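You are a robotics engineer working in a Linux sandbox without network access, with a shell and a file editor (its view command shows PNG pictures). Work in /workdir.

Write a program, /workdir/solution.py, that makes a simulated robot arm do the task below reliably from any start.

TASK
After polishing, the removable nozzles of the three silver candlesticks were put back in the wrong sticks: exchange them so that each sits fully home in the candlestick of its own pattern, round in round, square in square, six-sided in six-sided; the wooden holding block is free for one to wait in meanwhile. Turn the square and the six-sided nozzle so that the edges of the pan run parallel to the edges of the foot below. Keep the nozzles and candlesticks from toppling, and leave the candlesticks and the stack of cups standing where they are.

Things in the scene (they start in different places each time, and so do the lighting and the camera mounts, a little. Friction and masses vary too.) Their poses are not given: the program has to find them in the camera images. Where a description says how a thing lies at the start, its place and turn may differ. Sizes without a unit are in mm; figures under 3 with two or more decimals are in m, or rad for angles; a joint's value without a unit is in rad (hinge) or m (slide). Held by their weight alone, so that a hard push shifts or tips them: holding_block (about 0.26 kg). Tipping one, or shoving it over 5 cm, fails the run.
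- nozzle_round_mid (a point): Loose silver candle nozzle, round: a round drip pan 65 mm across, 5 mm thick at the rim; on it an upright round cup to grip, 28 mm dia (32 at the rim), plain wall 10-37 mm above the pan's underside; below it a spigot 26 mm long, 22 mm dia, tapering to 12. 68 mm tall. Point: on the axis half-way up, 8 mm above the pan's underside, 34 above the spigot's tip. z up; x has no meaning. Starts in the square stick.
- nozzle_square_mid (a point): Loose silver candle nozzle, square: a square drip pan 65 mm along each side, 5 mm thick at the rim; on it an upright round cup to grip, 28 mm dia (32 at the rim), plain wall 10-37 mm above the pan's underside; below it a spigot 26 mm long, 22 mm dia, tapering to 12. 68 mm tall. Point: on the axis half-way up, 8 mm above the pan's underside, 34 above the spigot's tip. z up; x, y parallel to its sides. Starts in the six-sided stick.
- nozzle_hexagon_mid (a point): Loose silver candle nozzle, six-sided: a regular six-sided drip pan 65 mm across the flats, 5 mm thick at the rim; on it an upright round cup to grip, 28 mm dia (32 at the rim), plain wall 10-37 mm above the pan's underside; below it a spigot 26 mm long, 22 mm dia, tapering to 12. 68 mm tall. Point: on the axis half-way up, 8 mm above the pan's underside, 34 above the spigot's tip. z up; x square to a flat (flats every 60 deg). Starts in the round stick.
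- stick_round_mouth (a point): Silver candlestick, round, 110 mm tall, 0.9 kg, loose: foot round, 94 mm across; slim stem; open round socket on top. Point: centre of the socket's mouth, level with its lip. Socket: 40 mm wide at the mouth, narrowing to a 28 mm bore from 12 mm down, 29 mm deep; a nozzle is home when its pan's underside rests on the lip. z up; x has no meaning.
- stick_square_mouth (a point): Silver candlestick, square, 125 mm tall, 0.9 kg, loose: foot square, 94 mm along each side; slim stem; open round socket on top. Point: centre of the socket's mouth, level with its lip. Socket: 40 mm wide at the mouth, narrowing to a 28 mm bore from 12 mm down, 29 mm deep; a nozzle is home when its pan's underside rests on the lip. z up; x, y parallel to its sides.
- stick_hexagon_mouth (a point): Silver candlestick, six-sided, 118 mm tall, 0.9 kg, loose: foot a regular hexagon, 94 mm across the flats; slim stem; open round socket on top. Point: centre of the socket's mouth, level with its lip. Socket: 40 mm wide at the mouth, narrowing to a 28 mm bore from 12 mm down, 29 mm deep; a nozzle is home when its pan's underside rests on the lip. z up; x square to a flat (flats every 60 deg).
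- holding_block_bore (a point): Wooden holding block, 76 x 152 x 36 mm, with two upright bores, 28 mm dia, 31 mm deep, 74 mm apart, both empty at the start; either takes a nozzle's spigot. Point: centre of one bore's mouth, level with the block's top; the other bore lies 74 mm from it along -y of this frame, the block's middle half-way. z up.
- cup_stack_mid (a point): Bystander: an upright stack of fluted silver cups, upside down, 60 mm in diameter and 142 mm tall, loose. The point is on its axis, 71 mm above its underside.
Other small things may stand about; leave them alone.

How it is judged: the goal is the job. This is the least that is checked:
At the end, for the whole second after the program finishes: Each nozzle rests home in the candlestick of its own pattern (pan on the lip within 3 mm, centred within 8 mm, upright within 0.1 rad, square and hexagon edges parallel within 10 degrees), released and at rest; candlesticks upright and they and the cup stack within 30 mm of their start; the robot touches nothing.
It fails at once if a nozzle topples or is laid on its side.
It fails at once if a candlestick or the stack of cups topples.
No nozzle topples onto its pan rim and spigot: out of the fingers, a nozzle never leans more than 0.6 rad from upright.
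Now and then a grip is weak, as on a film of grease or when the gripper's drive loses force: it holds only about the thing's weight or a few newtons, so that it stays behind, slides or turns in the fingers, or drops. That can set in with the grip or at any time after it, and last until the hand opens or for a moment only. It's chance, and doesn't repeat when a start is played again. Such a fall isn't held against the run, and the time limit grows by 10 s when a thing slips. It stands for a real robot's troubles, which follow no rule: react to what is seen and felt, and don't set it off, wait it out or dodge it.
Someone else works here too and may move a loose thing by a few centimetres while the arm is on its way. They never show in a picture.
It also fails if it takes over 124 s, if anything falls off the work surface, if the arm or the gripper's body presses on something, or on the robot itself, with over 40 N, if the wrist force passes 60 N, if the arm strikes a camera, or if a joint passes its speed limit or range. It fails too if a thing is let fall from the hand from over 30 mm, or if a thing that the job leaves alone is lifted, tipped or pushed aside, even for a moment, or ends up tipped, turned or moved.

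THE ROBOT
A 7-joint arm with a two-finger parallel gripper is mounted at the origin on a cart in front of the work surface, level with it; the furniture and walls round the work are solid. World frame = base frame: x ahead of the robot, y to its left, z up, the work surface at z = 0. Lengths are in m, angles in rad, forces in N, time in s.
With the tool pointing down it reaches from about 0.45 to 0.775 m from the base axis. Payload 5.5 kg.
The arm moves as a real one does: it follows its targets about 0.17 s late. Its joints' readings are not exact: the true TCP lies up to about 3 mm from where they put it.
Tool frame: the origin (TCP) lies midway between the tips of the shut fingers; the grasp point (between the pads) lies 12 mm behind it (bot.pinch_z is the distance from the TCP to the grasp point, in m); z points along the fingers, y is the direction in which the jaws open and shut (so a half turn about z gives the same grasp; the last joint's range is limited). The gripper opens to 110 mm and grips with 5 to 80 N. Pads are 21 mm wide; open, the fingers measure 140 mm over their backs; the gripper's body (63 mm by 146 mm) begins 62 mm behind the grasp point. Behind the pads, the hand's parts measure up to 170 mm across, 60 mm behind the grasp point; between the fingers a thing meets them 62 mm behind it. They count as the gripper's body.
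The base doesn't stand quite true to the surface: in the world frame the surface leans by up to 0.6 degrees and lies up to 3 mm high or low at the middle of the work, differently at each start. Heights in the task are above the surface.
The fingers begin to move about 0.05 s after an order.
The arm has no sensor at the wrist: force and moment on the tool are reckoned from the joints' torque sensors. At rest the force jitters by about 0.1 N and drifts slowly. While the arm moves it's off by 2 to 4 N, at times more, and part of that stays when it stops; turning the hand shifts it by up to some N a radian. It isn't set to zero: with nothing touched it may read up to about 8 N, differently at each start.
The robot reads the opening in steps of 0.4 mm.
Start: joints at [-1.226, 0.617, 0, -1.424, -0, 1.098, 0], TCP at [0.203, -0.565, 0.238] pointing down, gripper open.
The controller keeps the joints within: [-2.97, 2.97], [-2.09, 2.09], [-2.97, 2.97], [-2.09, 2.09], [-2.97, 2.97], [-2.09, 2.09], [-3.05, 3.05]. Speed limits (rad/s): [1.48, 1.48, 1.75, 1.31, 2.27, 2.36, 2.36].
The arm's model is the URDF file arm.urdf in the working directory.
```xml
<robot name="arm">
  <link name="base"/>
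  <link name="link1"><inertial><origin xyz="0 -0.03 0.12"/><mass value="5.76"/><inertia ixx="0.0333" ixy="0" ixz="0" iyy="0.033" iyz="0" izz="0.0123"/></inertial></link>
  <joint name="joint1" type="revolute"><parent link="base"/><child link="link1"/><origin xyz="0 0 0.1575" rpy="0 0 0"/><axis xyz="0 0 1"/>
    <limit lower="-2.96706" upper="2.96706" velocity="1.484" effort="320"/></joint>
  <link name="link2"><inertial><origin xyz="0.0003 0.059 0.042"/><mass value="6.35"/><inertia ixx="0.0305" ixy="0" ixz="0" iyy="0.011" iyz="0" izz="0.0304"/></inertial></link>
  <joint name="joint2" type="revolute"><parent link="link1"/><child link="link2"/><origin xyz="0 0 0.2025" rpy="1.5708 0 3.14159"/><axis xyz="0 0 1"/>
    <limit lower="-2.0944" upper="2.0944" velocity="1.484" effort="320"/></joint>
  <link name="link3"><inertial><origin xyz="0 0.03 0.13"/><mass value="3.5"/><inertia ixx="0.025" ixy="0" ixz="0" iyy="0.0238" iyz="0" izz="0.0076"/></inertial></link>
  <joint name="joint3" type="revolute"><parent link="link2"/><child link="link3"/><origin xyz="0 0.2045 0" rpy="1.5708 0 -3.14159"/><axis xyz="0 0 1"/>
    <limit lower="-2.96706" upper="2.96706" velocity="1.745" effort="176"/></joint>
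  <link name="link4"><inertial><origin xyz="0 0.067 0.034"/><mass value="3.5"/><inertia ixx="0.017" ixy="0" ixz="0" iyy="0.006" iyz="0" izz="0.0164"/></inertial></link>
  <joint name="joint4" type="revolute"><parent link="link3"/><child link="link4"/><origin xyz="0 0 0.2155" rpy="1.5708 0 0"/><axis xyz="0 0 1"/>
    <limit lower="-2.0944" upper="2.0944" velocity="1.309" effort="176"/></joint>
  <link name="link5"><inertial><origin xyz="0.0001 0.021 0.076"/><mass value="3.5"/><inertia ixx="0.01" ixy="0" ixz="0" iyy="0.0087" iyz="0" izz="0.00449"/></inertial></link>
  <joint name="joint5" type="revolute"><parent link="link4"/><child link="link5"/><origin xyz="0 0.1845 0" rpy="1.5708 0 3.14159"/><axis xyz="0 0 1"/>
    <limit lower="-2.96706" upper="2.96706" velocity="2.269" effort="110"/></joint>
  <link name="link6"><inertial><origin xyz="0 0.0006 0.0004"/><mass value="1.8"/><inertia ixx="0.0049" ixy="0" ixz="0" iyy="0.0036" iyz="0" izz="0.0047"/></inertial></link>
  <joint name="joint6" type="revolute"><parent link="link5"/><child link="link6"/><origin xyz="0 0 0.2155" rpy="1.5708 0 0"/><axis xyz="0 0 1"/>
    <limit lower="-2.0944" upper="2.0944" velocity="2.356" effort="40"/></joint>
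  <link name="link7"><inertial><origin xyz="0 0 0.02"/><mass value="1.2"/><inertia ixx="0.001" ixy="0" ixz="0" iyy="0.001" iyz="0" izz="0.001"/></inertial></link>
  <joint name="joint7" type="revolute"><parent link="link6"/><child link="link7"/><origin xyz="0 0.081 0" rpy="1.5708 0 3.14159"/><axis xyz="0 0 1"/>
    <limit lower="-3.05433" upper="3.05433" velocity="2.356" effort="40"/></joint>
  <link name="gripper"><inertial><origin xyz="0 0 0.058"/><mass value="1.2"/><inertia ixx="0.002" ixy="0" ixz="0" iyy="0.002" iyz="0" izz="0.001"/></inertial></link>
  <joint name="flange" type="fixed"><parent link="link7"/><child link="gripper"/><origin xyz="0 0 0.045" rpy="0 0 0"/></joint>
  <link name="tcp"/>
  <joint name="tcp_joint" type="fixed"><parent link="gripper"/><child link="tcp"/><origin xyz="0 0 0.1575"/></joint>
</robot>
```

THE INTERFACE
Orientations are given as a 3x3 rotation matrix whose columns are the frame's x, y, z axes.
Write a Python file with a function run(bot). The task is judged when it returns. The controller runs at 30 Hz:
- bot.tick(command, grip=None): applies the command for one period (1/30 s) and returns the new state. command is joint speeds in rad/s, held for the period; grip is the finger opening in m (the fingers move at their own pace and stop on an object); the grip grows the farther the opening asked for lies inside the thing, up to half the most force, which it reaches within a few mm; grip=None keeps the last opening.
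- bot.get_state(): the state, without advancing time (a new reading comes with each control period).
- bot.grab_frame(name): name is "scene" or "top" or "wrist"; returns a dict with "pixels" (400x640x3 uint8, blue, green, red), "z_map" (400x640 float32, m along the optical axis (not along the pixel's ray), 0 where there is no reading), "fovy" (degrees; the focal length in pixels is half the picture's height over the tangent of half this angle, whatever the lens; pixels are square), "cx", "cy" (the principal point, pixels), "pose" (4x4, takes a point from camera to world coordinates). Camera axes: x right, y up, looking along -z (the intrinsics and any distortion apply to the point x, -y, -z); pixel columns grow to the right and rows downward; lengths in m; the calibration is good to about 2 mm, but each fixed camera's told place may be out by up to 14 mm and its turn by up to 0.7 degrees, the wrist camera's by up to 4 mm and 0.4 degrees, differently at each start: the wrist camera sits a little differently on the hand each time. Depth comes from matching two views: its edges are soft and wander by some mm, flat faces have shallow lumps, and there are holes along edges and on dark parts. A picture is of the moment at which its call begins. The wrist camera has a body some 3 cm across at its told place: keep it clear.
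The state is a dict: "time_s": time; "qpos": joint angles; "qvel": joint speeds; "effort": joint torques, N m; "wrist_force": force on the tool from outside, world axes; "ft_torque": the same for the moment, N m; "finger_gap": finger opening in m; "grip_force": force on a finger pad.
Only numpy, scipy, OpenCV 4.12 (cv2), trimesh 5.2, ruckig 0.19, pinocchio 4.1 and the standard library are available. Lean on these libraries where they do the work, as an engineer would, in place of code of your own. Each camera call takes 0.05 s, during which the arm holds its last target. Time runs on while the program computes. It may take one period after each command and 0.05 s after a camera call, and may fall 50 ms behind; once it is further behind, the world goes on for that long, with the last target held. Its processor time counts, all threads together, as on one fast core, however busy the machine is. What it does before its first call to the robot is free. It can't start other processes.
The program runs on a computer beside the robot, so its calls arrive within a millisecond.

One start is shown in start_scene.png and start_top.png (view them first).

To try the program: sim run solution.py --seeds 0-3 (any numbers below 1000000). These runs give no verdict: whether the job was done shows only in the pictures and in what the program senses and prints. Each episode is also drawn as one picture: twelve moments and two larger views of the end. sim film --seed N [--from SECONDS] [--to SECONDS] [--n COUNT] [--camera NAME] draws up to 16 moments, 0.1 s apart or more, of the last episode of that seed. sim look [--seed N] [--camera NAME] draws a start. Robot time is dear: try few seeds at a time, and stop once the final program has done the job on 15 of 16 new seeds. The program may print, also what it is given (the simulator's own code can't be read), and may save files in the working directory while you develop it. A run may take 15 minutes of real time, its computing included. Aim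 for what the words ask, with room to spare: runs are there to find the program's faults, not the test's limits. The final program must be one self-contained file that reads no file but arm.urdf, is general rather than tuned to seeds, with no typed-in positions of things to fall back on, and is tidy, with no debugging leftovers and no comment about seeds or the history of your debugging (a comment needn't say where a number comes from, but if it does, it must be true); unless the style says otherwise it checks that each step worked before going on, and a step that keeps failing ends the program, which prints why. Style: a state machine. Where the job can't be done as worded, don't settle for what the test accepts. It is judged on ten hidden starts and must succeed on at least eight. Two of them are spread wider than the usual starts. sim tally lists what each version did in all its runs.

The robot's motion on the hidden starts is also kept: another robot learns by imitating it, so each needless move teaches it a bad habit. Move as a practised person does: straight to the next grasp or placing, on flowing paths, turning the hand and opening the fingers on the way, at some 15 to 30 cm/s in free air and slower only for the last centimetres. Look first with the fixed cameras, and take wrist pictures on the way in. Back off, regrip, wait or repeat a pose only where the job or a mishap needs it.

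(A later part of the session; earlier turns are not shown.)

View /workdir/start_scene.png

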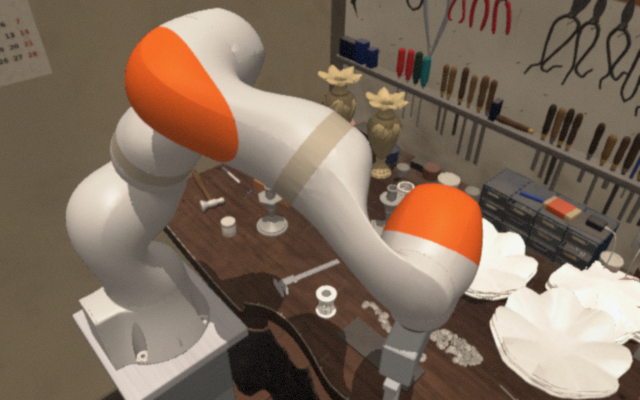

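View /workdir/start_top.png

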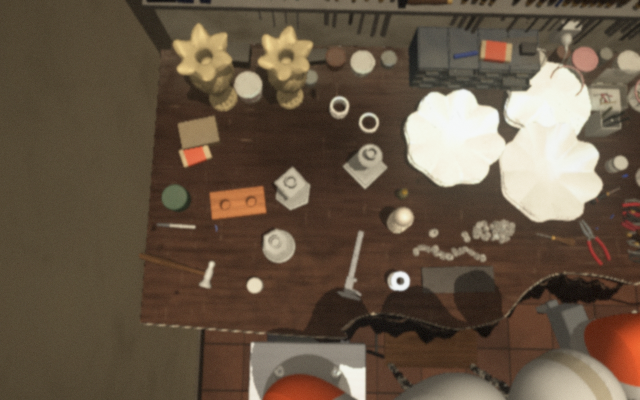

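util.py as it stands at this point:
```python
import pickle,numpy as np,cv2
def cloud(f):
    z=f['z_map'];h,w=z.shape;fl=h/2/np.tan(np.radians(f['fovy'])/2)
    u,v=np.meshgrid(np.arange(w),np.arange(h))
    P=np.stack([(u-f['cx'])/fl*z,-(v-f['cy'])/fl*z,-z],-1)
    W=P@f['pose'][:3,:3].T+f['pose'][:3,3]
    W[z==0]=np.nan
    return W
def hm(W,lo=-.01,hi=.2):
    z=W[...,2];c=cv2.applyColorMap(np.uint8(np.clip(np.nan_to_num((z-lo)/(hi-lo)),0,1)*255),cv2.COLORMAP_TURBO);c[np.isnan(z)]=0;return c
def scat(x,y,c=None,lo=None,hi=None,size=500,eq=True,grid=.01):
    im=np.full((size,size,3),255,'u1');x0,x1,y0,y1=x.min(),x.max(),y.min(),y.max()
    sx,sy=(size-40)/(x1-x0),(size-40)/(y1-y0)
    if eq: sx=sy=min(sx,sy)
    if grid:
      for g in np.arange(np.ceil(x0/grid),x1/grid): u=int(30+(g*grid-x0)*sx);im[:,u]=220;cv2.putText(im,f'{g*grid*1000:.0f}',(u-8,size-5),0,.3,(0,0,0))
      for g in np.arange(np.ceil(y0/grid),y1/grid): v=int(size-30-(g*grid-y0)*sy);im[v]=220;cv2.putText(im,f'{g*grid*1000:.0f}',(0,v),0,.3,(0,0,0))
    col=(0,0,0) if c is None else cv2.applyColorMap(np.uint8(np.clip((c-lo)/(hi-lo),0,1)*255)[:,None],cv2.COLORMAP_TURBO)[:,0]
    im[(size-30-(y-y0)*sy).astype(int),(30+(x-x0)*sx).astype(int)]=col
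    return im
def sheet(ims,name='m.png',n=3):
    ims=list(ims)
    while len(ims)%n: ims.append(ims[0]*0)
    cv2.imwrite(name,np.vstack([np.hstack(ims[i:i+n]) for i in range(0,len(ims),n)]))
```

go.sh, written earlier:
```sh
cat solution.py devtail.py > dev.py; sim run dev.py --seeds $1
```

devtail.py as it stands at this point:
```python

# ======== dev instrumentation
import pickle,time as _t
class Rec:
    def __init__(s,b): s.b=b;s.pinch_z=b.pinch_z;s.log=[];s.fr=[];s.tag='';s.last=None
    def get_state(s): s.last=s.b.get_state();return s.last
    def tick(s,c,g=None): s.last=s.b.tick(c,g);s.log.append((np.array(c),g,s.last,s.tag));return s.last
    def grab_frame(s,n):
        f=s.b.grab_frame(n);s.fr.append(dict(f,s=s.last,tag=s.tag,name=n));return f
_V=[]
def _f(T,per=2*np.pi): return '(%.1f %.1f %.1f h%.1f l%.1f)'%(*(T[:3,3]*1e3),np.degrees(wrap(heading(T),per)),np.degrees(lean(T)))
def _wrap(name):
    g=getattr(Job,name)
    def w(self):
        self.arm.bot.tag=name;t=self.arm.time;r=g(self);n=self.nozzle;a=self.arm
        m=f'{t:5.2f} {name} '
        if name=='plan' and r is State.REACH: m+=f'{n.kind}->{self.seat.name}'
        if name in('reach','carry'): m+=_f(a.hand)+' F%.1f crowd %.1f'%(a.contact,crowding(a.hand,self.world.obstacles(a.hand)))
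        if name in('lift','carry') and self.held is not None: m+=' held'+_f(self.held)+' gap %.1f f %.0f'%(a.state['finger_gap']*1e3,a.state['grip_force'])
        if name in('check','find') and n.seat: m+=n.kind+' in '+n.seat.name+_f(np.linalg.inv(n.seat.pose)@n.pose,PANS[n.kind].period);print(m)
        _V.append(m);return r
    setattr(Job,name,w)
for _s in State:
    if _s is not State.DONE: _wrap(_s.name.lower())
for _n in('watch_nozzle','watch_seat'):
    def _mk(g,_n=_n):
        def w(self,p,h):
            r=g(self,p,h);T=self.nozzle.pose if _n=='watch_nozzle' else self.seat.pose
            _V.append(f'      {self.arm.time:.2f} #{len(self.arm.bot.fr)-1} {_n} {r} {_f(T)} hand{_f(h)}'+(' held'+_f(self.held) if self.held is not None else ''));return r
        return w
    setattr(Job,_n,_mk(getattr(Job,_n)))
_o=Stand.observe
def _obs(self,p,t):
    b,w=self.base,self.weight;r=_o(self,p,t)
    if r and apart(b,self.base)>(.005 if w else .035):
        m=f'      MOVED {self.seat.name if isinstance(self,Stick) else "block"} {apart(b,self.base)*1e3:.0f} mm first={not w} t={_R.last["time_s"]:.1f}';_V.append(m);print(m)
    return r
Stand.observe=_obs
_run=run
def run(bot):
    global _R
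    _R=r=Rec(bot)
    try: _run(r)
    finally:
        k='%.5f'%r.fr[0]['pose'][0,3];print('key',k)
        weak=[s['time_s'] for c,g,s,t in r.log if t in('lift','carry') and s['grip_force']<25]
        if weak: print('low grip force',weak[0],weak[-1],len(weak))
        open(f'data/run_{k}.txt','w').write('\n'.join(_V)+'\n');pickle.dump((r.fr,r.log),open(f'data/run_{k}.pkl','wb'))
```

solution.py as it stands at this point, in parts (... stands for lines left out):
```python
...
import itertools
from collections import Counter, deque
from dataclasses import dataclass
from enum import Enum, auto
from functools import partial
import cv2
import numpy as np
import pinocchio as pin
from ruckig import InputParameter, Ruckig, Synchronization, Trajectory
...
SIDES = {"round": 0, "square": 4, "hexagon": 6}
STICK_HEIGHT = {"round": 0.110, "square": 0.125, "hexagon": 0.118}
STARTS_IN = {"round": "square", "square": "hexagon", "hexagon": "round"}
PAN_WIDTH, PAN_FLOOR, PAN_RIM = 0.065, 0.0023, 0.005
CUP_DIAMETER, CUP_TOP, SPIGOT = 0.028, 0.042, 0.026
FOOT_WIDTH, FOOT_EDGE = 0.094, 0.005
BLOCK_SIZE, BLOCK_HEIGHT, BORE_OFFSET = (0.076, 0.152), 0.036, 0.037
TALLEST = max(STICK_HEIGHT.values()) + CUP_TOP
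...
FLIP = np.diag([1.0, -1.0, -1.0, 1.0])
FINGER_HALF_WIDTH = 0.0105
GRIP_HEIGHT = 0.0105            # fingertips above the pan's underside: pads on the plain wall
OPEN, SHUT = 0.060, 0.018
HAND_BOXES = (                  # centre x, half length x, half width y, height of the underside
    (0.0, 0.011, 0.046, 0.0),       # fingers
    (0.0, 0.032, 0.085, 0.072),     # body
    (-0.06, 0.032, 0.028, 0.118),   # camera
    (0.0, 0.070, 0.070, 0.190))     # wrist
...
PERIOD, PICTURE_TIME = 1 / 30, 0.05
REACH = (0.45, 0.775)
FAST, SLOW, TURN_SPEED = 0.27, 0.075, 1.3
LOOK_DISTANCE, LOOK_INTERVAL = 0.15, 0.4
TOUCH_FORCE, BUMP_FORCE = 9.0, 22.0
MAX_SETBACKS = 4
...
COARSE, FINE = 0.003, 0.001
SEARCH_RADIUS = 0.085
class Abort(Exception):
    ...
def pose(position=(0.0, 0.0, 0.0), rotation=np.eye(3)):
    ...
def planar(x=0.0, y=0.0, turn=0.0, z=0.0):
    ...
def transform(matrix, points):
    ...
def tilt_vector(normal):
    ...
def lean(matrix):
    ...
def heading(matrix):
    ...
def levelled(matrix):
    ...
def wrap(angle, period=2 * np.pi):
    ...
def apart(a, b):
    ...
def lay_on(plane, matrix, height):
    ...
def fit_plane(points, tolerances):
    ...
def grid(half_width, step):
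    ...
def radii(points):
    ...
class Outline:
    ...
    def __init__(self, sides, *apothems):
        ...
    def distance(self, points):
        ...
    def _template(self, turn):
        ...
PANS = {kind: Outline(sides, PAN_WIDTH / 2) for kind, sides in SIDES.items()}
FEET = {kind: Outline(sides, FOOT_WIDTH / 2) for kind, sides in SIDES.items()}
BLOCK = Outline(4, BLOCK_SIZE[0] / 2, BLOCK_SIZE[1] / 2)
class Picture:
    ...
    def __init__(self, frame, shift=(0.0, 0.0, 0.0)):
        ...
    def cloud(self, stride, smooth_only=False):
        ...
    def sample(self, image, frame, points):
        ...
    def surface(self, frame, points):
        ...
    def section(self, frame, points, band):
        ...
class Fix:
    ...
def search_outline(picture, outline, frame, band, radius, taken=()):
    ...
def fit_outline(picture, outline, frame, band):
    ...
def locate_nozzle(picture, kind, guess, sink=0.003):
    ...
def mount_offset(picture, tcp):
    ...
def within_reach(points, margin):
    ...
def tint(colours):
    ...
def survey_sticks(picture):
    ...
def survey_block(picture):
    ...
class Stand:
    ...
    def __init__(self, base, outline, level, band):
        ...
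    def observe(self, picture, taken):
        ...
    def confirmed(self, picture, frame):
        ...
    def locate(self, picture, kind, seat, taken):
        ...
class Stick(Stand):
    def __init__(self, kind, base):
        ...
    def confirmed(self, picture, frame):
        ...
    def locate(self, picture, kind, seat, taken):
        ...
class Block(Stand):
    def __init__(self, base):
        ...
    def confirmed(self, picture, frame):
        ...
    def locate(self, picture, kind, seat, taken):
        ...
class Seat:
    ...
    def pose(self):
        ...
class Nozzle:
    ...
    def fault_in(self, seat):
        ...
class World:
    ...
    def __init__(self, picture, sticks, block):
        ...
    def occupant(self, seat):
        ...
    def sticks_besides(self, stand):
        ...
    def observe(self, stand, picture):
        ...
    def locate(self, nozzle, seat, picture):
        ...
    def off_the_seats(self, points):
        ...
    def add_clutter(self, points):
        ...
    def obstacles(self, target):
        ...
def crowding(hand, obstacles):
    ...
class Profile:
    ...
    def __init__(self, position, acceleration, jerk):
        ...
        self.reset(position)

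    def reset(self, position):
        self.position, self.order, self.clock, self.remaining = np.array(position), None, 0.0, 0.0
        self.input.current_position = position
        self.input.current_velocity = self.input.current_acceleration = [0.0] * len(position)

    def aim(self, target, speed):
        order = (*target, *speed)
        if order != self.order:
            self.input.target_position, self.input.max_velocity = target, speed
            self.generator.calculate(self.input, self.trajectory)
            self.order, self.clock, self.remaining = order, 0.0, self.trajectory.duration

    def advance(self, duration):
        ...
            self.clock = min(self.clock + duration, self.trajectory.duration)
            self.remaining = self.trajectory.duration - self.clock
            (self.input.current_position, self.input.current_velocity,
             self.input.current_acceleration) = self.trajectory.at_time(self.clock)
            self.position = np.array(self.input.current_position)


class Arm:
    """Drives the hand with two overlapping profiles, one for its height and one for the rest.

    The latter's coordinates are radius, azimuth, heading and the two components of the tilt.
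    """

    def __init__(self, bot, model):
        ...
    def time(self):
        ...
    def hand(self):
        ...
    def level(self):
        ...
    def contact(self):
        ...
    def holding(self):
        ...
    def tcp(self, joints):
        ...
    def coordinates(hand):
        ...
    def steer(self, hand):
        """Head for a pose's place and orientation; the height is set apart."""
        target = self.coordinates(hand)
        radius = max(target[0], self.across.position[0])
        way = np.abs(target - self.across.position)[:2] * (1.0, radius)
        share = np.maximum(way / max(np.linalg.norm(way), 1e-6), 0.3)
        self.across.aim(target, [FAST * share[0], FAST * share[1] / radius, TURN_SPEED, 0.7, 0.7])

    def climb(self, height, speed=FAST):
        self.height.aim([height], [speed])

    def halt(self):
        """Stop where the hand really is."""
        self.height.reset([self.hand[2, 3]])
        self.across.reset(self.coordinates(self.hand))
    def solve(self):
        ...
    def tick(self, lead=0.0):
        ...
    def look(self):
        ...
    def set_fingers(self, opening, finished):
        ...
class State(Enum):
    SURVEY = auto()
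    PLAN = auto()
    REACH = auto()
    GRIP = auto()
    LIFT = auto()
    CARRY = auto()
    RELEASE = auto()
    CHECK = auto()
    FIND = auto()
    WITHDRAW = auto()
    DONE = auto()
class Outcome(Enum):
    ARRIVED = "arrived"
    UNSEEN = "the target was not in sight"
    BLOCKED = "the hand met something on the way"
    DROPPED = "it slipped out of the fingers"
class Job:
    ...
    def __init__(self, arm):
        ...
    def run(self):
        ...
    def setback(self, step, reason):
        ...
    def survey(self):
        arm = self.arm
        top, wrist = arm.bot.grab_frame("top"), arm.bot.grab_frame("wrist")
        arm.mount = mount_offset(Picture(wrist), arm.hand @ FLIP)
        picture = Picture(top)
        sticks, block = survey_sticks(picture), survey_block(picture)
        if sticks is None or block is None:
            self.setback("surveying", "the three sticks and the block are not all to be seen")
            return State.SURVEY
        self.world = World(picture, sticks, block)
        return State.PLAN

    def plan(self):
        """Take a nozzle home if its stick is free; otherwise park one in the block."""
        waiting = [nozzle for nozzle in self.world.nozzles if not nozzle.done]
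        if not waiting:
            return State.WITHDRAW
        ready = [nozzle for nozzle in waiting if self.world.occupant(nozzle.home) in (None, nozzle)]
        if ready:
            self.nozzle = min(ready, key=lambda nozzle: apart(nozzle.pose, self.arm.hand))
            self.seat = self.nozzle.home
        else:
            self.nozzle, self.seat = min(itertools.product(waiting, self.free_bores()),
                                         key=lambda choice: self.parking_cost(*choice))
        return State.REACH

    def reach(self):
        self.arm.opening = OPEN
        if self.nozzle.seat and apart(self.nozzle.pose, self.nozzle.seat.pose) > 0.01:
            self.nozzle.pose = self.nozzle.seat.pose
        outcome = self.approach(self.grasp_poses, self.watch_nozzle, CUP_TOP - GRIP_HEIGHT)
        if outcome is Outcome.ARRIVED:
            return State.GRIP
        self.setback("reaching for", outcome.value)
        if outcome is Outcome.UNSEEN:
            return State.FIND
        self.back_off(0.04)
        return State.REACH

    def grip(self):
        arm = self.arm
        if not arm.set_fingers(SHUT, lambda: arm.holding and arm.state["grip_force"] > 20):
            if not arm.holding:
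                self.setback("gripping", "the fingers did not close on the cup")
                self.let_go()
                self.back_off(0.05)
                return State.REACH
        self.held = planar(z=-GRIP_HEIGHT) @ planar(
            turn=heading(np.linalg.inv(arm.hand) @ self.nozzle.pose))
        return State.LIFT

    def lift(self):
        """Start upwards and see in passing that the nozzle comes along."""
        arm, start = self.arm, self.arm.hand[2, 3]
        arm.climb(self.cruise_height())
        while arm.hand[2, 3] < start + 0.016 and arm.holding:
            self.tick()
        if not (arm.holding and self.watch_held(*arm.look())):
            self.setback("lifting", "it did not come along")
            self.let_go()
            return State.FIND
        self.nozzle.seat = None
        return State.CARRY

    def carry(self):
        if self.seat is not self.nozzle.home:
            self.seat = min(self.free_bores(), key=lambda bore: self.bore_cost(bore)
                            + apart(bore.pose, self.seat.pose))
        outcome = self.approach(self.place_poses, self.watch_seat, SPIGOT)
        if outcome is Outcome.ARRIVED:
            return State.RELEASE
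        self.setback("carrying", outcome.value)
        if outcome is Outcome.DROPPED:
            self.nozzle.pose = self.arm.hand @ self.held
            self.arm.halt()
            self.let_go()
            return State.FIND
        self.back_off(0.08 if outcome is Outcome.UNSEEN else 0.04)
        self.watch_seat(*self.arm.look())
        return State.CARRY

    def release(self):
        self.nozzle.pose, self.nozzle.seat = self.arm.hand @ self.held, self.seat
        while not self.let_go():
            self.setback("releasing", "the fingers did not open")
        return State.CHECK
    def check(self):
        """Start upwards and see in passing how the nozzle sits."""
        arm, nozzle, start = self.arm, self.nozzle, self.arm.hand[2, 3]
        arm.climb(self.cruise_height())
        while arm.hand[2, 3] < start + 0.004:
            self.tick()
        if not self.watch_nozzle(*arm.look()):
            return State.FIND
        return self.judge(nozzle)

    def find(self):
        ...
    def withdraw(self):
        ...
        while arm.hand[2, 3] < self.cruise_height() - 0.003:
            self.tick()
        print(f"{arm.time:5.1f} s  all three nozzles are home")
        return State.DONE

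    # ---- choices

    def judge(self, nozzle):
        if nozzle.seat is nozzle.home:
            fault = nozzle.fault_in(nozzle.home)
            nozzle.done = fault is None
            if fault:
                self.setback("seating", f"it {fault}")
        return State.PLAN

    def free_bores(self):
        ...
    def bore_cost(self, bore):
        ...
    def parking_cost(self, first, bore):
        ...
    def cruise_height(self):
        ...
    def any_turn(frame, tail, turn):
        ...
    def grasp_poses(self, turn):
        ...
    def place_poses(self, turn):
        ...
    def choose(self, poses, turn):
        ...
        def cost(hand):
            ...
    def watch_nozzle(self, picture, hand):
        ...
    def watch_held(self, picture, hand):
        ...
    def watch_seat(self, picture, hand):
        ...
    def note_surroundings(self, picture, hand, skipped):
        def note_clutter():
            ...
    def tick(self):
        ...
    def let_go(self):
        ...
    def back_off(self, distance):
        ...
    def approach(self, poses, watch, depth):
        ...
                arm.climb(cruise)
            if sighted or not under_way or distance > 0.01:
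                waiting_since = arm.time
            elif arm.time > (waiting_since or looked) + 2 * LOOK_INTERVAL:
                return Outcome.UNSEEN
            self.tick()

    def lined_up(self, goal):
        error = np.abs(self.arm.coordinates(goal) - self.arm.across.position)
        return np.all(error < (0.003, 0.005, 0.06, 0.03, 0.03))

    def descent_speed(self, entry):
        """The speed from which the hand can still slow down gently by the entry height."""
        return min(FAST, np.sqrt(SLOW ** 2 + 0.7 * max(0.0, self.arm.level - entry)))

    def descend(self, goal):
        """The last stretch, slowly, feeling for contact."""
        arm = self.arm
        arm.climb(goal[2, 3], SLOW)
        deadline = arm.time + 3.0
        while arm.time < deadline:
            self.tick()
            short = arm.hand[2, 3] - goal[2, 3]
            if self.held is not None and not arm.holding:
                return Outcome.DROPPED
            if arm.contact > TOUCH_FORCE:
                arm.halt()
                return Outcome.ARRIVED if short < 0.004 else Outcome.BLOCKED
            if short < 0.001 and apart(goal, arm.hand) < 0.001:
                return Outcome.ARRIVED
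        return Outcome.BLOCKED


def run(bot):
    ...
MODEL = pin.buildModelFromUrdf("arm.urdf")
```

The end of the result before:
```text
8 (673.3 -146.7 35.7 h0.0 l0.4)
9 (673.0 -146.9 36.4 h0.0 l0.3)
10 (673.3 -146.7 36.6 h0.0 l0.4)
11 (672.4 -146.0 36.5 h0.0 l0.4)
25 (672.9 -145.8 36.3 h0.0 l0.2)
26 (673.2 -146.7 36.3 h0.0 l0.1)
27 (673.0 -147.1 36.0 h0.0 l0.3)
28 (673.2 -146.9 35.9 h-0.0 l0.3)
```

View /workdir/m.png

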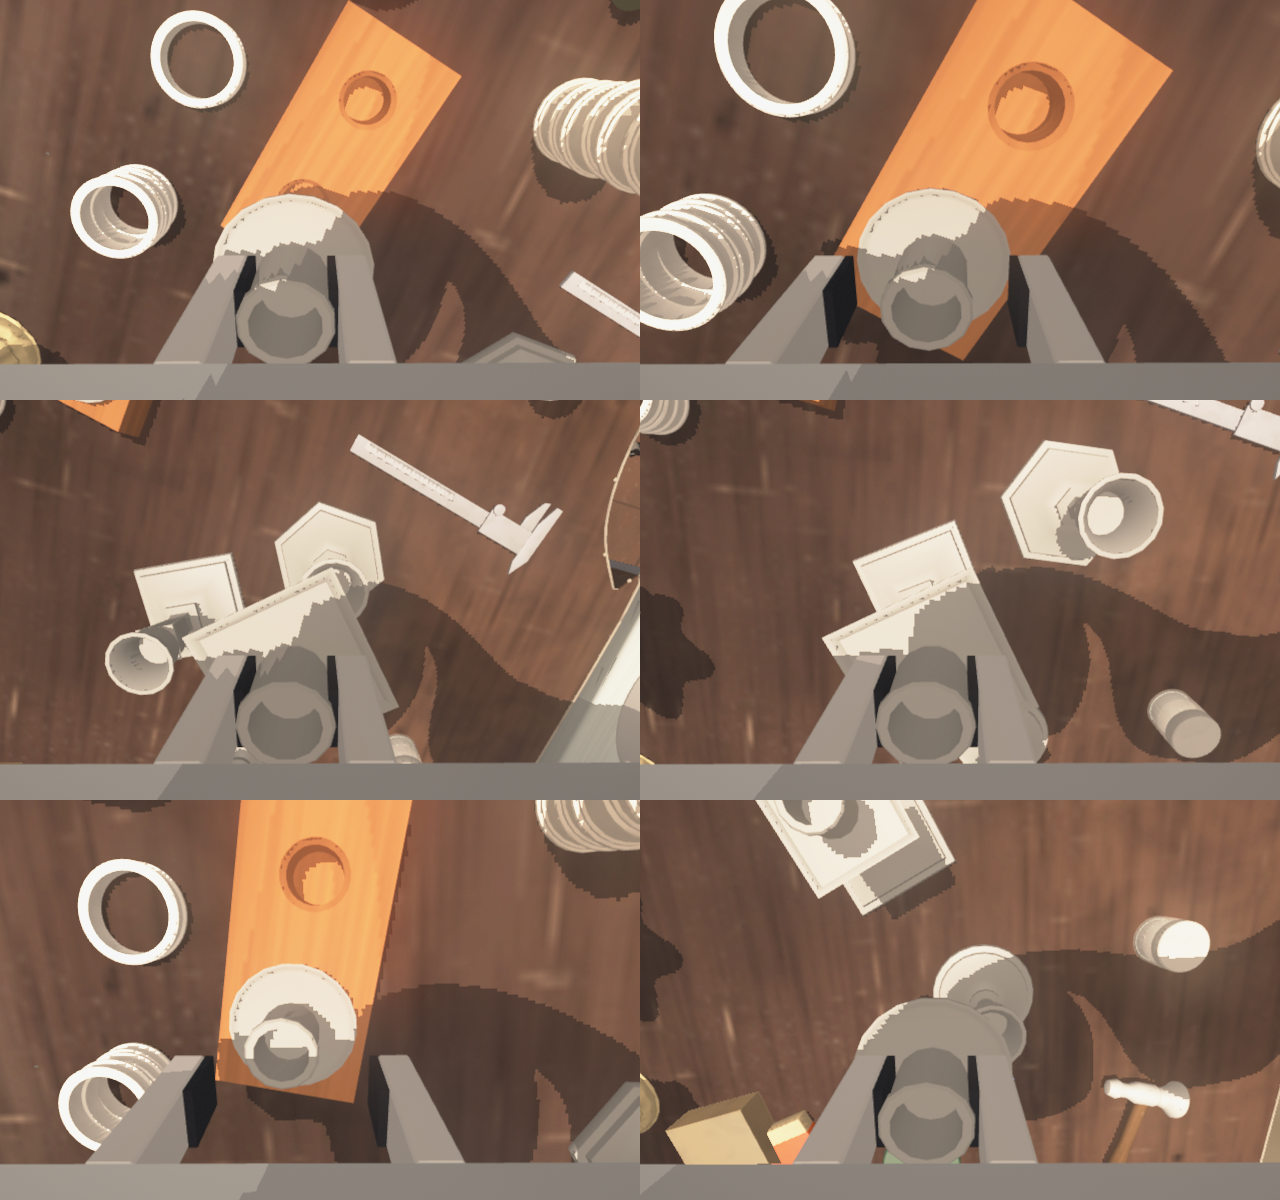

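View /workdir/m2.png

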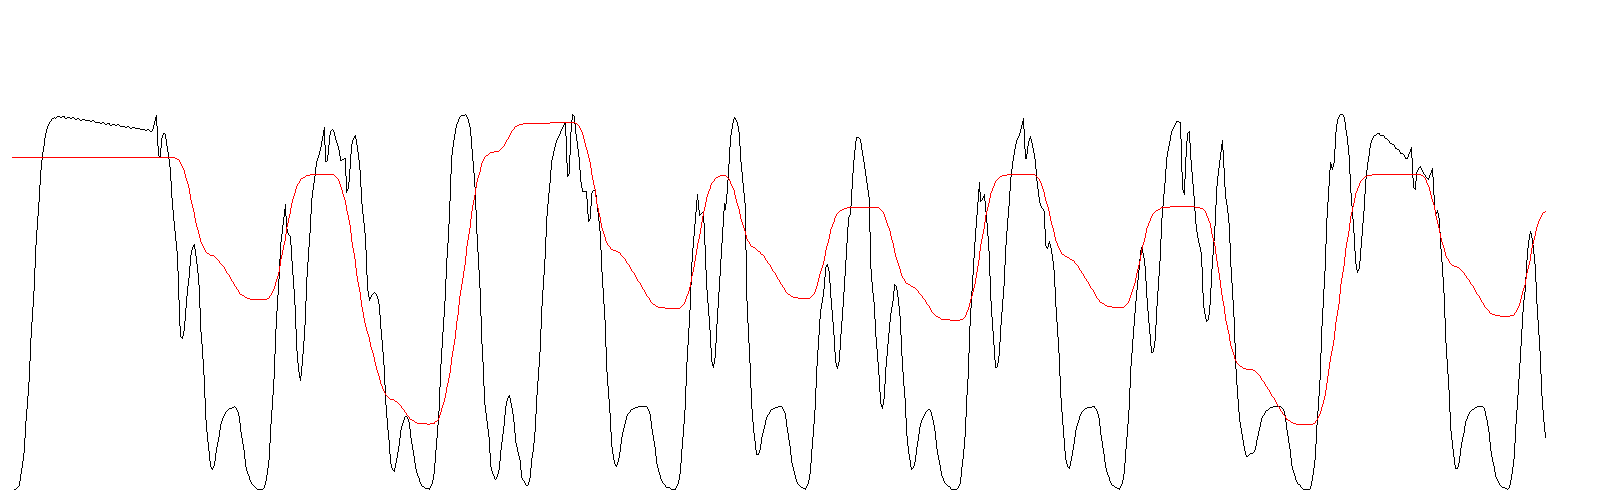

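```bash
cd /workdir; python - <<'E'
s=open('solution.py').read()
a=s.index('    def aim(self, target, speed)');b=s.index('class Arm:')
s=s[:a]+'''    def aim(self, target, speed, end_speed=0.0):
        order = (*target, *speed, end_speed)
        if order != self.order:
            self.input.target_position, self.input.max_velocity = target, speed
            self.input.target_velocity = [end_speed] * len(target)
            self.generator.calculate(self.input, self.trajectory)
            self.order, self.clock, self.remaining = order, 0.0, self.trajectory.duration

    def advance(self, duration):
        if self.order is not None:
            self.clock += duration
            self.remaining = max(0.0, self.trajectory.duration - self.clock)
            (self.input.current_position, self.input.current_velocity,
             self.input.current_acceleration) = self.trajectory.at_time(self.clock)
            self.position = np.array(self.input.current_position)

    def position_in(self, duration):
        if self.order is None:
            return self.position
        return self.trajectory.at_time(self.clock + duration)[0]


'''+s[b:]
s=s.replace('''    def climb(self, height, speed=FAST):
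        self.height.aim([height], [speed])''','''    def climb(self, height, speed=FAST, end_speed=0.0):
        self.height.aim([height], [speed], end_speed)''')
a=s.index('    def lift(self)');b=s.index('    def carry(self)')
s=s[:a]+'''    def lift(self):
        """Start upwards; the fingers close further if the nozzle stays behind."""
        arm, start = self.arm, self.arm.level
        arm.climb(self.cruise_height())
        while arm.level < start + SPIGOT / 2:
            self.tick()
        self.nozzle.seat = None
        return State.CARRY if arm.holding else self.lost(Outcome.DROPPED)

'''+s[b:]
s=s.replace('''        self.setback("carrying", outcome.value)
        if outcome is Outcome.DROPPED:
            self.nozzle.pose = self.arm.hand @ self.held
            self.arm.halt()
            self.let_go()
            return State.FIND
''','''        if outcome is Outcome.DROPPED:
            return self.lost(outcome)
        self.setback("carrying", outcome.value)
''')
s=s.replace('''    def judge(self, nozzle):''','''    def lost(self, outcome):
        self.setback("carrying", outcome.value)
        self.nozzle.pose = self.arm.hand @ self.held
        self.arm.halt()
        self.let_go()
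        return State.FIND

    def judge(self, nozzle):''')
s=s.replace('''        arm, nozzle, start = self.arm, self.nozzle, self.arm.hand[2, 3]
        arm.climb(self.cruise_height())
        while arm.hand[2, 3] < start + 0.004:
''','''        arm, nozzle, start = self.arm, self.nozzle, self.arm.level
        arm.climb(self.cruise_height())
        while arm.level < start + 0.001:
''')
a=s.index('        arm = self.arm\n        goal = self.choose');b=s.index('    def lined_up')
s=s[:a]+'''        arm = self.arm
        goal = self.choose(poses, arm.across.position[2])
        cruise = max(self.cruise_height(), arm.level)
        looked = looked_from = seen = -np.inf
        under_way, misses = False, 0
        while True:
            if self.held is not None and not arm.holding:
                return Outcome.DROPPED
            if arm.contact > BUMP_FORCE:
                arm.halt()
                return Outcome.BLOCKED
            distance = apart(goal, arm.hand)
            entry = goal[2, 3] + depth + 0.005      # the lowest the hand may wait
            gate = entry + 0.007                    # from here a slow descent can stop by then
            soon_clear = arm.height.position_in(0.25)[0] > self.cruise_height() - 0.025
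            if not under_way and (soon_clear or distance < 0.012):
                under_way = True
                arm.steer(goal)

            look_due = (arm.time > looked + LOOK_INTERVAL
                        or arm.level < gate + 0.02 < looked_from - 0.012)
            if under_way and distance < LOOK_DISTANCE and look_due:
                looked, looked_from = arm.time, arm.level
                if watch(*arm.look()):
                    seen, misses = looked, 0
                elif distance < 0.01:
                    misses += 1
                if misses > 3:
                    return Outcome.UNSEEN
                goal = self.choose(poses, arm.coordinates(goal)[2])
                arm.steer(goal)
                continue

            sighted = arm.time < seen + 3 * LOOK_INTERVAL
            descent_time = min(0.7, 0.35 + (cruise - gate) / FAST)
            nearly_there = arm.across.remaining < descent_time or self.lined_up(goal)
            if not (sighted and nearly_there):
                arm.climb(cruise)
            elif arm.level > gate + 0.003:
                arm.climb(gate, end_speed=-SLOW)
            elif self.lined_up(goal):
                return self.descend(goal)
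            else:
                arm.climb(entry)
            self.tick()

'''+s[b:]
a=s.index('    def descent_speed');b=s.index('    def descend')
s=s[:a]+s[b:]
open('solution.py','w').write(s)
E
cat > spd.py <<'E'
from util import *
from solution import *
import sys
I=[]
for k in sys.argv[1:]:
    fr,log=pickle.load(open(f'data/run_{k}.pkl','rb'))
    class B:
        def get_state(s): return fr[0]['s']
    arm=Arm(B(),MODEL)
    t=np.array([s['time_s'] for c,g,s,_ in log]);P=np.array([arm.tcp(s['qpos'])[:3,3] for c,g,s,_ in log]);v=np.linalg.norm(np.diff(P,axis=0),axis=1)/np.diff(t)
    im=np.full((400,1600,3),255,'u1');cv2.polylines(im,[np.int32(np.c_[t[1:]*50,390-v*1200])],False,(0,0,0));cv2.polylines(im,[np.int32(np.c_[t*50,390-P[:,2]*1200])],False,(0,0,255))
    cv2.polylines(im,[np.int32(np.c_[t*50,[390-s['grip_force'] for c,g,s,_ in log]])],False,(255,0,0));I.append(im)
cv2.imwrite('m2.png',np.vstack(I))
E
sh go.sh 2-5
```

```text
seed 2: stopped at 27.13 s: the program stopped with an error, or used up its computing time (27.13 s, 0.08 s of it while the program computed)
  peaks (forces smoothed over 0.04 s; joint_speed as a share of its limit): {'wrist_N': 4.76, 'joint_speed': 0.7}
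  printed:
    Traceback (most recent call last):
      File "/workdir/dev.py", line 1107, in run
        open(f'data/run_{k}.txt','w').write('\n'.join(_V)+'\n');pickle.dump((r.fr,r.log),open(f'data/run_{k}.pkl','wb'))
                                                                ~~~~~~~~~~~^^^^^^^^^^^^^^^^^^^^^^^^^^^^^^^^^^^^^^^^^^^^^
    OSError: [Errno 27] File too large
     8.65 check square in the block(0.2 -0.5 0.4 h-22.9 l0.1)
    13.65 check hexagon in the hexagon stick(-0.5 -0.1 0.2 h0.1 l0.0)
    18.95 check round in the round stick(0.3 -0.2 0.2 h0.0 l0.1)
    26.32 check square in the square stick(-0.1 -0.1 0.2 h-0.1 l0.1)
     27.1 s  all three nozzles are home
    key 0.29774
seed 3: stopped at 29.67 s: the program stopped with an error, or used up its computing time (29.67 s, 0.09 s of it while the program computed)
  peaks (forces smoothed over 0.04 s; joint_speed as a share of its limit): {'wrist_N': 4.3, 'joint_speed': 0.63}
  printed:
    Traceback (most recent call last):
      File "/workdir/dev.py", line 1107, in run
        open(f'data/run_{k}.txt','w').write('\n'.join(_V)+'\n');pickle.dump((r.fr,r.log),open(f'data/run_{k}.pkl','wb'))
                                                                ~~~~~~~~~~~^^^^^^^^^^^^^^^^^^^^^^^^^^^^^^^^^^^^^^^^^^^^^
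    OSError: [Errno 27] File too large
      8.8 s  carrying the square nozzle: the target was not in sight
    12.29 check square in the block(-0.5 -0.7 0.5 h19.4 l0.1)
    17.94 check hexagon in the hexagon stick(0.1 -0.2 0.6 h0.9 l0.2)
    23.48 check round in the round stick(0.5 -0.2 0.6 h-0.0 l0.2)
    28.86 check square in the square stick(0.0 0.2 0.6 h0.1 l0.1)
     29.7 s  all three nozzles are home
    key 0.30035
seed 4: ran (28.33 s, 0.15 s of it while the program computed)
  peaks (forces smoothed over 0.04 s; joint_speed as a share of its limit): {'wrist_N': 3.98, 'joint_speed': 0.7}
  printed:
     7.88 check square in the block(0.0 -0.3 0.4 h-39.2 l0.1)
    13.97 check hexagon in the hexagon stick(-0.2 0.1 0.5 h0.5 l0.1)
    20.06 check round in the round stick(0.4 -0.3 0.5 h0.0 l0.1)
    26.12 check square in the square stick(0.2 0.8 0.5 h-0.5 l0.1)
     26.9 s  all three nozzles are home
    key 0.31906
seed 5: ran (29.11 s, 0.07 s of it while the program computed)
  peaks (forces smoothed over 0.04 s; joint_speed as a share of its limit): {'wrist_N': 4.13, 'joint_speed': 0.67}
  printed:
     8.14 check round in the block(0.2 -0.7 0.5 h-0.0 l0.1)
    14.36 check square in the square stick(0.1 -0.0 0.5 h-0.2 l0.1)
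    20.56 check hexagon in the hexagon stick(-0.1 -0.1 0.5 h0.1 l0.1)
    26.93 check round in the round stick(-0.0 0.2 0.5 h0.0 l0.1)
     27.8 s  all three nozzles are home
    key 0.28802
    low grip force 11.675 11.7417 3
seed 2 drawn, picture: /workdir/pics/film_16_2.png
seed 3 drawn, picture: /workdir/pics/film_16_3.png
seed 4 drawn, picture: /workdir/pics/film_16_4.png
seed 5 drawn, picture: /workdir/pics/film_16_5.png
4 run
```

```bash
cd /workdir; wc -l solution.py; python - <<'E'
s=open('devtail.py').read()
s=s.replace("pickle.dump((r.fr,r.log)","pickle.dump(([dict(f,pixels=cv2.imencode('.jpg',f['pixels'])[1],z_map=cv2.imencode('.png',np.uint16(f['z_map']*1e4))[1]) for f in r.fr],r.log)")
open('devtail.py','w').write(s)
E
cat >> util.py <<'E'
def load(k):
    fr,log=pickle.load(open(f'data/run_{k}.pkl','rb'))
    for f in fr:
        if f['pixels'].ndim<3: f['pixels']=cv2.imdecode(f['pixels'],1);f['z_map']=np.float32(cv2.imdecode(f['z_map'],-1)/1e4)
    return fr,log
E
head -30 data/run_0.30035.txt; grep -B6 -A6 "^1[1]\." data/run_0.28802.txt; grep False data/run_*.txt; python spd.py 0.31906 0.28802; sim film --seed 3 --from 6 --to 10 --n 8 --camera wrist
```

View /workdir/m2.png

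```text
1059 solution.py
 0.00 survey 
 0.00 plan square->the block
      2.71 #2 watch_nozzle False (689.8 -200.4 125.3 h-36.0 l0.4) hand(617.7 -317.1 237.5 h109.8 l0.0)
      3.12 #3 watch_nozzle True (687.5 -193.3 117.2 h-42.1 l0.7) hand(673.9 -227.9 237.5 h109.8 l0.0)
      3.54 #4 watch_nozzle True (687.9 -193.5 117.2 h-41.9 l0.6) hand(688.5 -199.2 229.7 h109.8 l0.0)
      3.69 #5 watch_nozzle True (687.5 -193.5 117.2 h-41.8 l0.6) hand(688.1 -195.2 209.8 h109.8 l0.0)
 0.00 reach (687.4 -193.5 128.4 h109.8 l0.0) F1.6 crowd 0.0
 4.66 grip 
 4.86 lift  held(0.0 0.0 -10.5 h-151.6 l0.0) gap 27.7 f 40
      6.71 #6 watch_seat False (469.8 141.1 40.2 h26.5 l0.4) hand(571.2 47.5 225.6 h109.8 l0.0) held(-0.1 -0.2 -10.3 h-151.3 l0.5)
      7.12 #7 watch_seat False (469.8 141.1 40.2 h26.5 l0.4) hand(507.4 115.1 225.6 h109.8 l0.0) held(-0.1 -0.3 -10.3 h-151.0 l0.6)
      7.54 #8 watch_seat False (469.8 141.1 40.2 h26.5 l0.4) hand(470.6 140.6 225.5 h109.8 l0.0) held(0.0 -0.2 -10.2 h-150.9 l0.5)
      7.96 #9 watch_seat False (469.8 141.1 40.2 h26.5 l0.4) hand(469.6 141.0 225.5 h109.8 l0.0) held(-0.1 -0.2 -10.3 h-151.0 l0.6)
      8.38 #10 watch_seat False (469.8 141.1 40.2 h26.5 l0.4) hand(469.5 141.1 225.5 h109.8 l0.0) held(-0.1 -0.3 -10.3 h-151.3 l0.5)
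      8.79 #11 watch_seat False (469.8 141.1 40.2 h26.5 l0.4) hand(469.4 141.1 225.5 h109.8 l0.0) held(-0.1 -0.3 -10.2 h-151.1 l0.6)
      9.68 #12 watch_seat True (476.2 150.6 32.8 h29.1 l0.9) hand(469.7 141.2 300.3 h109.8 l0.0) held(-0.2 -0.4 -10.3 h-151.3 l0.5)
 5.12 carry (469.5 141.1 303.4 h109.8 l0.0) F1.0 crowd 0.0 held(-0.2 -0.4 -10.3 h-151.3 l0.5) gap 27.7 f 40
      9.79 #13 watch_seat True (476.1 150.4 32.8 h29.1 l0.9) hand(469.5 141.1 304.1 h109.8 l0.0) held(-0.2 -0.1 -10.3 h-151.0 l0.6)
      10.21 #14 watch_seat True (476.2 150.5 32.7 h29.3 l0.9) hand(474.6 148.5 297.5 h109.8 l0.0) held(-0.2 -0.3 -10.3 h-151.2 l0.4)
      10.62 #15 watch_seat True (476.7 150.3 32.9 h29.1 l0.8) hand(476.5 150.8 207.4 h109.8 l0.0) held(-0.1 -0.3 -10.3 h-151.2 l0.5)
      10.94 #16 watch_seat True (475.9 149.9 33.0 h29.2 l0.8) hand(476.6 150.6 124.4 h109.8 l0.0) held(-0.3 -0.5 -10.3 h-151.1 l0.4)
      11.36 #17 watch_seat False (475.9 149.9 33.0 h29.2 l0.8) hand(475.5 150.0 88.5 h109.8 l0.0) held(-0.2 -0.4 -10.3 h-151.2 l0.6)
 9.68 carry (475.4 149.9 44.6 h109.8 l0.0) F0.7 crowd 0.6 held(-0.2 -0.4 -10.3 h-151.2 l0.6) gap 27.7 f 40
12.16 release 
      12.51 #18 watch_nozzle True (475.9 149.0 33.8 h48.5 l0.9) hand(475.5 149.9 43.9 h109.8 l0.0)
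12.29 check square in the block(-0.5 -0.7 0.5 h19.4 l0.1)
12.51 plan hexagon->the hexagon stick
      12.89 #19 watch_nozzle False (504.2 34.9 107.2 h-12.0 l0.9) hand(475.6 150.0 82.4 h109.8 l0.0)
      13.31 #20 watch_nozzle True (504.1 34.7 107.7 h-7.7 l0.9) hand(481.3 135.7 181.6 h109.8 l0.0)
      13.72 #21 watch_nozzle True (503.5 34.6 107.5 h-7.9 l0.8) hand(499.5 61.7 198.8 h109.7 l0.0)
 8.14 check round in the block(0.2 -0.7 0.5 h-0.0 l0.1)
 8.36 plan square->the square stick
      9.38 #13 watch_nozzle False (387.7 188.1 110.4 h36.0 l0.5) hand(500.9 106.2 200.1 h109.7 l0.0)
      9.79 #14 watch_nozzle True (388.8 186.5 118.0 h42.9 l0.5) hand(425.0 169.8 202.1 h109.8 l0.0)
      10.21 #15 watch_nozzle True (388.9 187.1 117.9 h42.1 l0.6) hand(389.5 187.0 195.0 h109.8 l0.0)
 8.36 reach (388.9 187.1 129.3 h109.8 l0.0) F1.0 crowd 0.0
11.07 grip 
11.28 lift  held(0.0 0.0 -10.5 h-67.7 l0.0) gap 27.7 f 40
      12.86 #16 watch_seat True (559.6 -77.8 122.8 h-28.2 l0.3) hand(510.4 48.3 225.5 h121.7 l0.0) held(0.1 0.1 -13.7 h-66.8 l0.7)
      13.28 #17 watch_seat True (559.4 -78.2 122.5 h-28.2 l0.3) hand(549.1 -45.0 220.5 h126.9 l0.0) held(0.2 0.0 -13.7 h-67.0 l0.6)
      13.39 #18 watch_seat True (559.4 -78.0 122.5 h-28.2 l0.3) hand(553.9 -63.2 208.6 h127.6 l0.0) held(0.2 0.0 -13.6 h-67.3 l0.9)
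11.54 carry (559.5 -78.1 137.4 h129.0 l0.0) F1.0 crowd 0.0 held(0.2 0.0 -13.6 h-67.3 l0.9) gap 27.7 f 40
14.22 release 
      14.57 #19 watch_nozzle True (559.6 -78.1 123.1 h-28.4 l0.4) hand(559.5 -78.1 136.7 h129.0 l0.0)
14.36 check square in the square stick(0.1 -0.0 0.5 h-0.2 l0.1)
14.57 plan hexagon->the hexagon stick
      14.69 #20 watch_nozzle True (696.1 -47.8 108.3 h-22.5 l0.2) hand(559.5 -78.1 138.8 h129.0 l0.0)
      15.11 #21 watch_nozzle True (696.5 -47.3 108.2 h-23.1 l0.2) hand(578.7 -71.9 190.9 h129.0 l0.0)
data/run_0.28802.txt:      2.56 #2 watch_nozzle False (555.7 -79.0 115.1 h0.0 l0.5) hand(527.6 -216.1 237.5 h109.8 l0.0)
data/run_0.28802.txt:      5.06 #6 watch_seat False (543.0 55.9 33.9 h21.1 l0.2) hand(559.1 -78.0 138.4 h109.8 l0.0) held(0.5 0.5 -10.4 h-137.9 l0.2)
data/run_0.28802.txt:      5.47 #7 watch_seat False (543.0 55.9 33.9 h21.1 l0.2) hand(558.7 -60.7 207.8 h109.7 l0.0) held(0.6 0.2 -10.1 h-137.9 l0.9)
data/run_0.28802.txt:      5.89 #8 watch_seat False (543.0 55.9 33.9 h21.1 l0.2) hand(552.7 25.1 225.3 h109.8 l0.0) held(0.4 0.2 -10.3 h-137.9 l0.3)
data/run_0.28802.txt:      7.14 #11 watch_seat False (543.2 57.5 34.6 h20.3 l0.3) hand(543.6 57.0 131.6 h109.8 l0.0) held(0.5 0.1 -10.2 h-137.9 l0.7)
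data/run_0.28802.txt:      9.38 #13 watch_nozzle False (387.7 188.1 110.4 h36.0 l0.5) hand(500.9 106.2 200.1 h109.7 l0.0)
data/run_0.29774.txt:      2.23 #2 watch_nozzle False (553.9 -183.5 115.1 h-15.2 l0.2) hand(509.9 -303.9 237.5 h109.8 l0.0)
data/run_0.29774.txt:      6.02 #7 watch_seat False (473.2 60.0 49.9 h-15.9 l0.7) hand(531.9 -62.1 225.4 h109.8 l0.0) held(0.2 0.1 -10.5 h-151.0 l0.6)
data/run_0.29774.txt:      6.43 #8 watch_seat False (473.2 60.0 49.9 h-15.9 l0.7) hand(495.3 28.6 225.5 h109.8 l0.0) held(0.1 0.2 -10.6 h-150.8 l0.3)
data/run_0.29774.txt:      9.25 #13 watch_nozzle False (499.7 -66.6 108.4 h-24.0 l0.2) hand(463.0 57.3 84.5 h109.8 l0.0)
data/run_0.29774.txt:      19.32 #27 watch_nozzle False (462.8 56.9 35.2 h-40.5 l0.3) hand(499.0 -67.2 122.8 h118.4 l0.0)
data/run_0.30035.txt:      2.71 #2 watch_nozzle False (689.8 -200.4 125.3 h-36.0 l0.4) hand(617.7 -317.1 237.5 h109.8 l0.0)
data/run_0.30035.txt:      6.71 #6 watch_seat False (469.8 141.1 40.2 h26.5 l0.4) hand(571.2 47.5 225.6 h109.8 l0.0) held(-0.1 -0.2 -10.3 h-151.3 l0.5)
data/run_0.30035.txt:      7.12 #7 watch_seat False (469.8 141.1 40.2 h26.5 l0.4) hand(507.4 115.1 225.6 h109.8 l0.0) held(-0.1 -0.3 -10.3 h-151.0 l0.6)
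data/run_0.30035.txt:      7.54 #8 watch_seat False (469.8 141.1 40.2 h26.5 l0.4) hand(470.6 140.6 225.5 h109.8 l0.0) held(0.0 -0.2 -10.2 h-150.9 l0.5)
data/run_0.30035.txt:      7.96 #9 watch_seat False (469.8 141.1 40.2 h26.5 l0.4) hand(469.6 141.0 225.5 h109.8 l0.0) held(-0.1 -0.2 -10.3 h-151.0 l0.6)
data/run_0.30035.txt:      8.38 #10 watch_seat False (469.8 141.1 40.2 h26.5 l0.4) hand(469.5 141.1 225.5 h109.8 l0.0) held(-0.1 -0.3 -10.3 h-151.3 l0.5)
data/run_0.30035.txt:      8.79 #11 watch_seat False (469.8 141.1 40.2 h26.5 l0.4) hand(469.4 141.1 225.5 h109.8 l0.0) held(-0.1 -0.3 -10.2 h-151.1 l0.6)
data/run_0.30035.txt:      11.36 #17 watch_seat False (475.9 149.9 33.0 h29.2 l0.8) hand(475.5 150.0 88.5 h109.8 l0.0) held(-0.2 -0.4 -10.3 h-151.2 l0.6)
data/run_0.30035.txt:      12.89 #19 watch_nozzle False (504.2 34.9 107.2 h-12.0 l0.9) hand(475.6 150.0 82.4 h109.8 l0.0)
data/run_0.30035.txt:      19.11 #26 watch_nozzle False (638.8 63.7 130.6 h0.0 l0.4) hand(677.7 -71.5 201.9 h130.0 l0.0)
data/run_0.30035.txt:      23.84 #34 watch_nozzle False (475.9 149.0 33.8 h48.5 l0.9) hand(502.7 34.5 121.6 h130.0 l0.0)
data/run_0.31865.txt:      8.90 #8 watch_nozzle False (672.8 -146.3 36.8 h26.2 l0.6) hand(672.8 -146.1 54.9 h109.8 l0.0)
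data/run_0.31865.txt:      16.97 #18 watch_nozzle False (484.5 175.8 110.6 h24.0 l0.4) hand(558.8 55.6 201.0 h90.6 l0.0)
data/run_0.31865.txt:      24.03 #26 watch_nozzle False (667.1 -139.1 36.2 h-11.3 l5.0) hand(642.0 -124.3 202.0 h87.8 l0.4)
data/run_0.31865.txt:      24.87 #28 watch_nozzle False (673.0 -148.2 36.1 h-11.2 l0.2) hand(668.0 -140.8 88.8 h87.2 l4.0)
data/run_0.31906.txt:      2.34 #2 watch_nozzle False (586.4 -151.9 119.3 h0.4 l0.4) hand(530.7 -274.5 237.5 h109.8 l0.0)
data/run_0.31906.txt:      15.07 #16 watch_nozzle False (663.4 72.8 125.6 h40.7 l0.3) hand(626.4 -62.6 201.7 h102.0 l0.0)
data/run_0.31906.txt:      17.29 #19 watch_seat False (600.4 181.9 110.7 h12.0 l0.2) hand(665.2 73.5 141.8 h102.0 l0.0) held(-0.1 0.1 -10.3 h-61.3 l0.6)
data/run_0.31906.txt:      17.71 #20 watch_seat False (600.4 181.9 110.7 h12.0 l0.2) hand(655.4 92.6 209.6 h102.0 l0.0) held(-0.1 0.1 -10.6 h-61.3 l0.4)
picture: /workdir/pics/part_0_3.png
```

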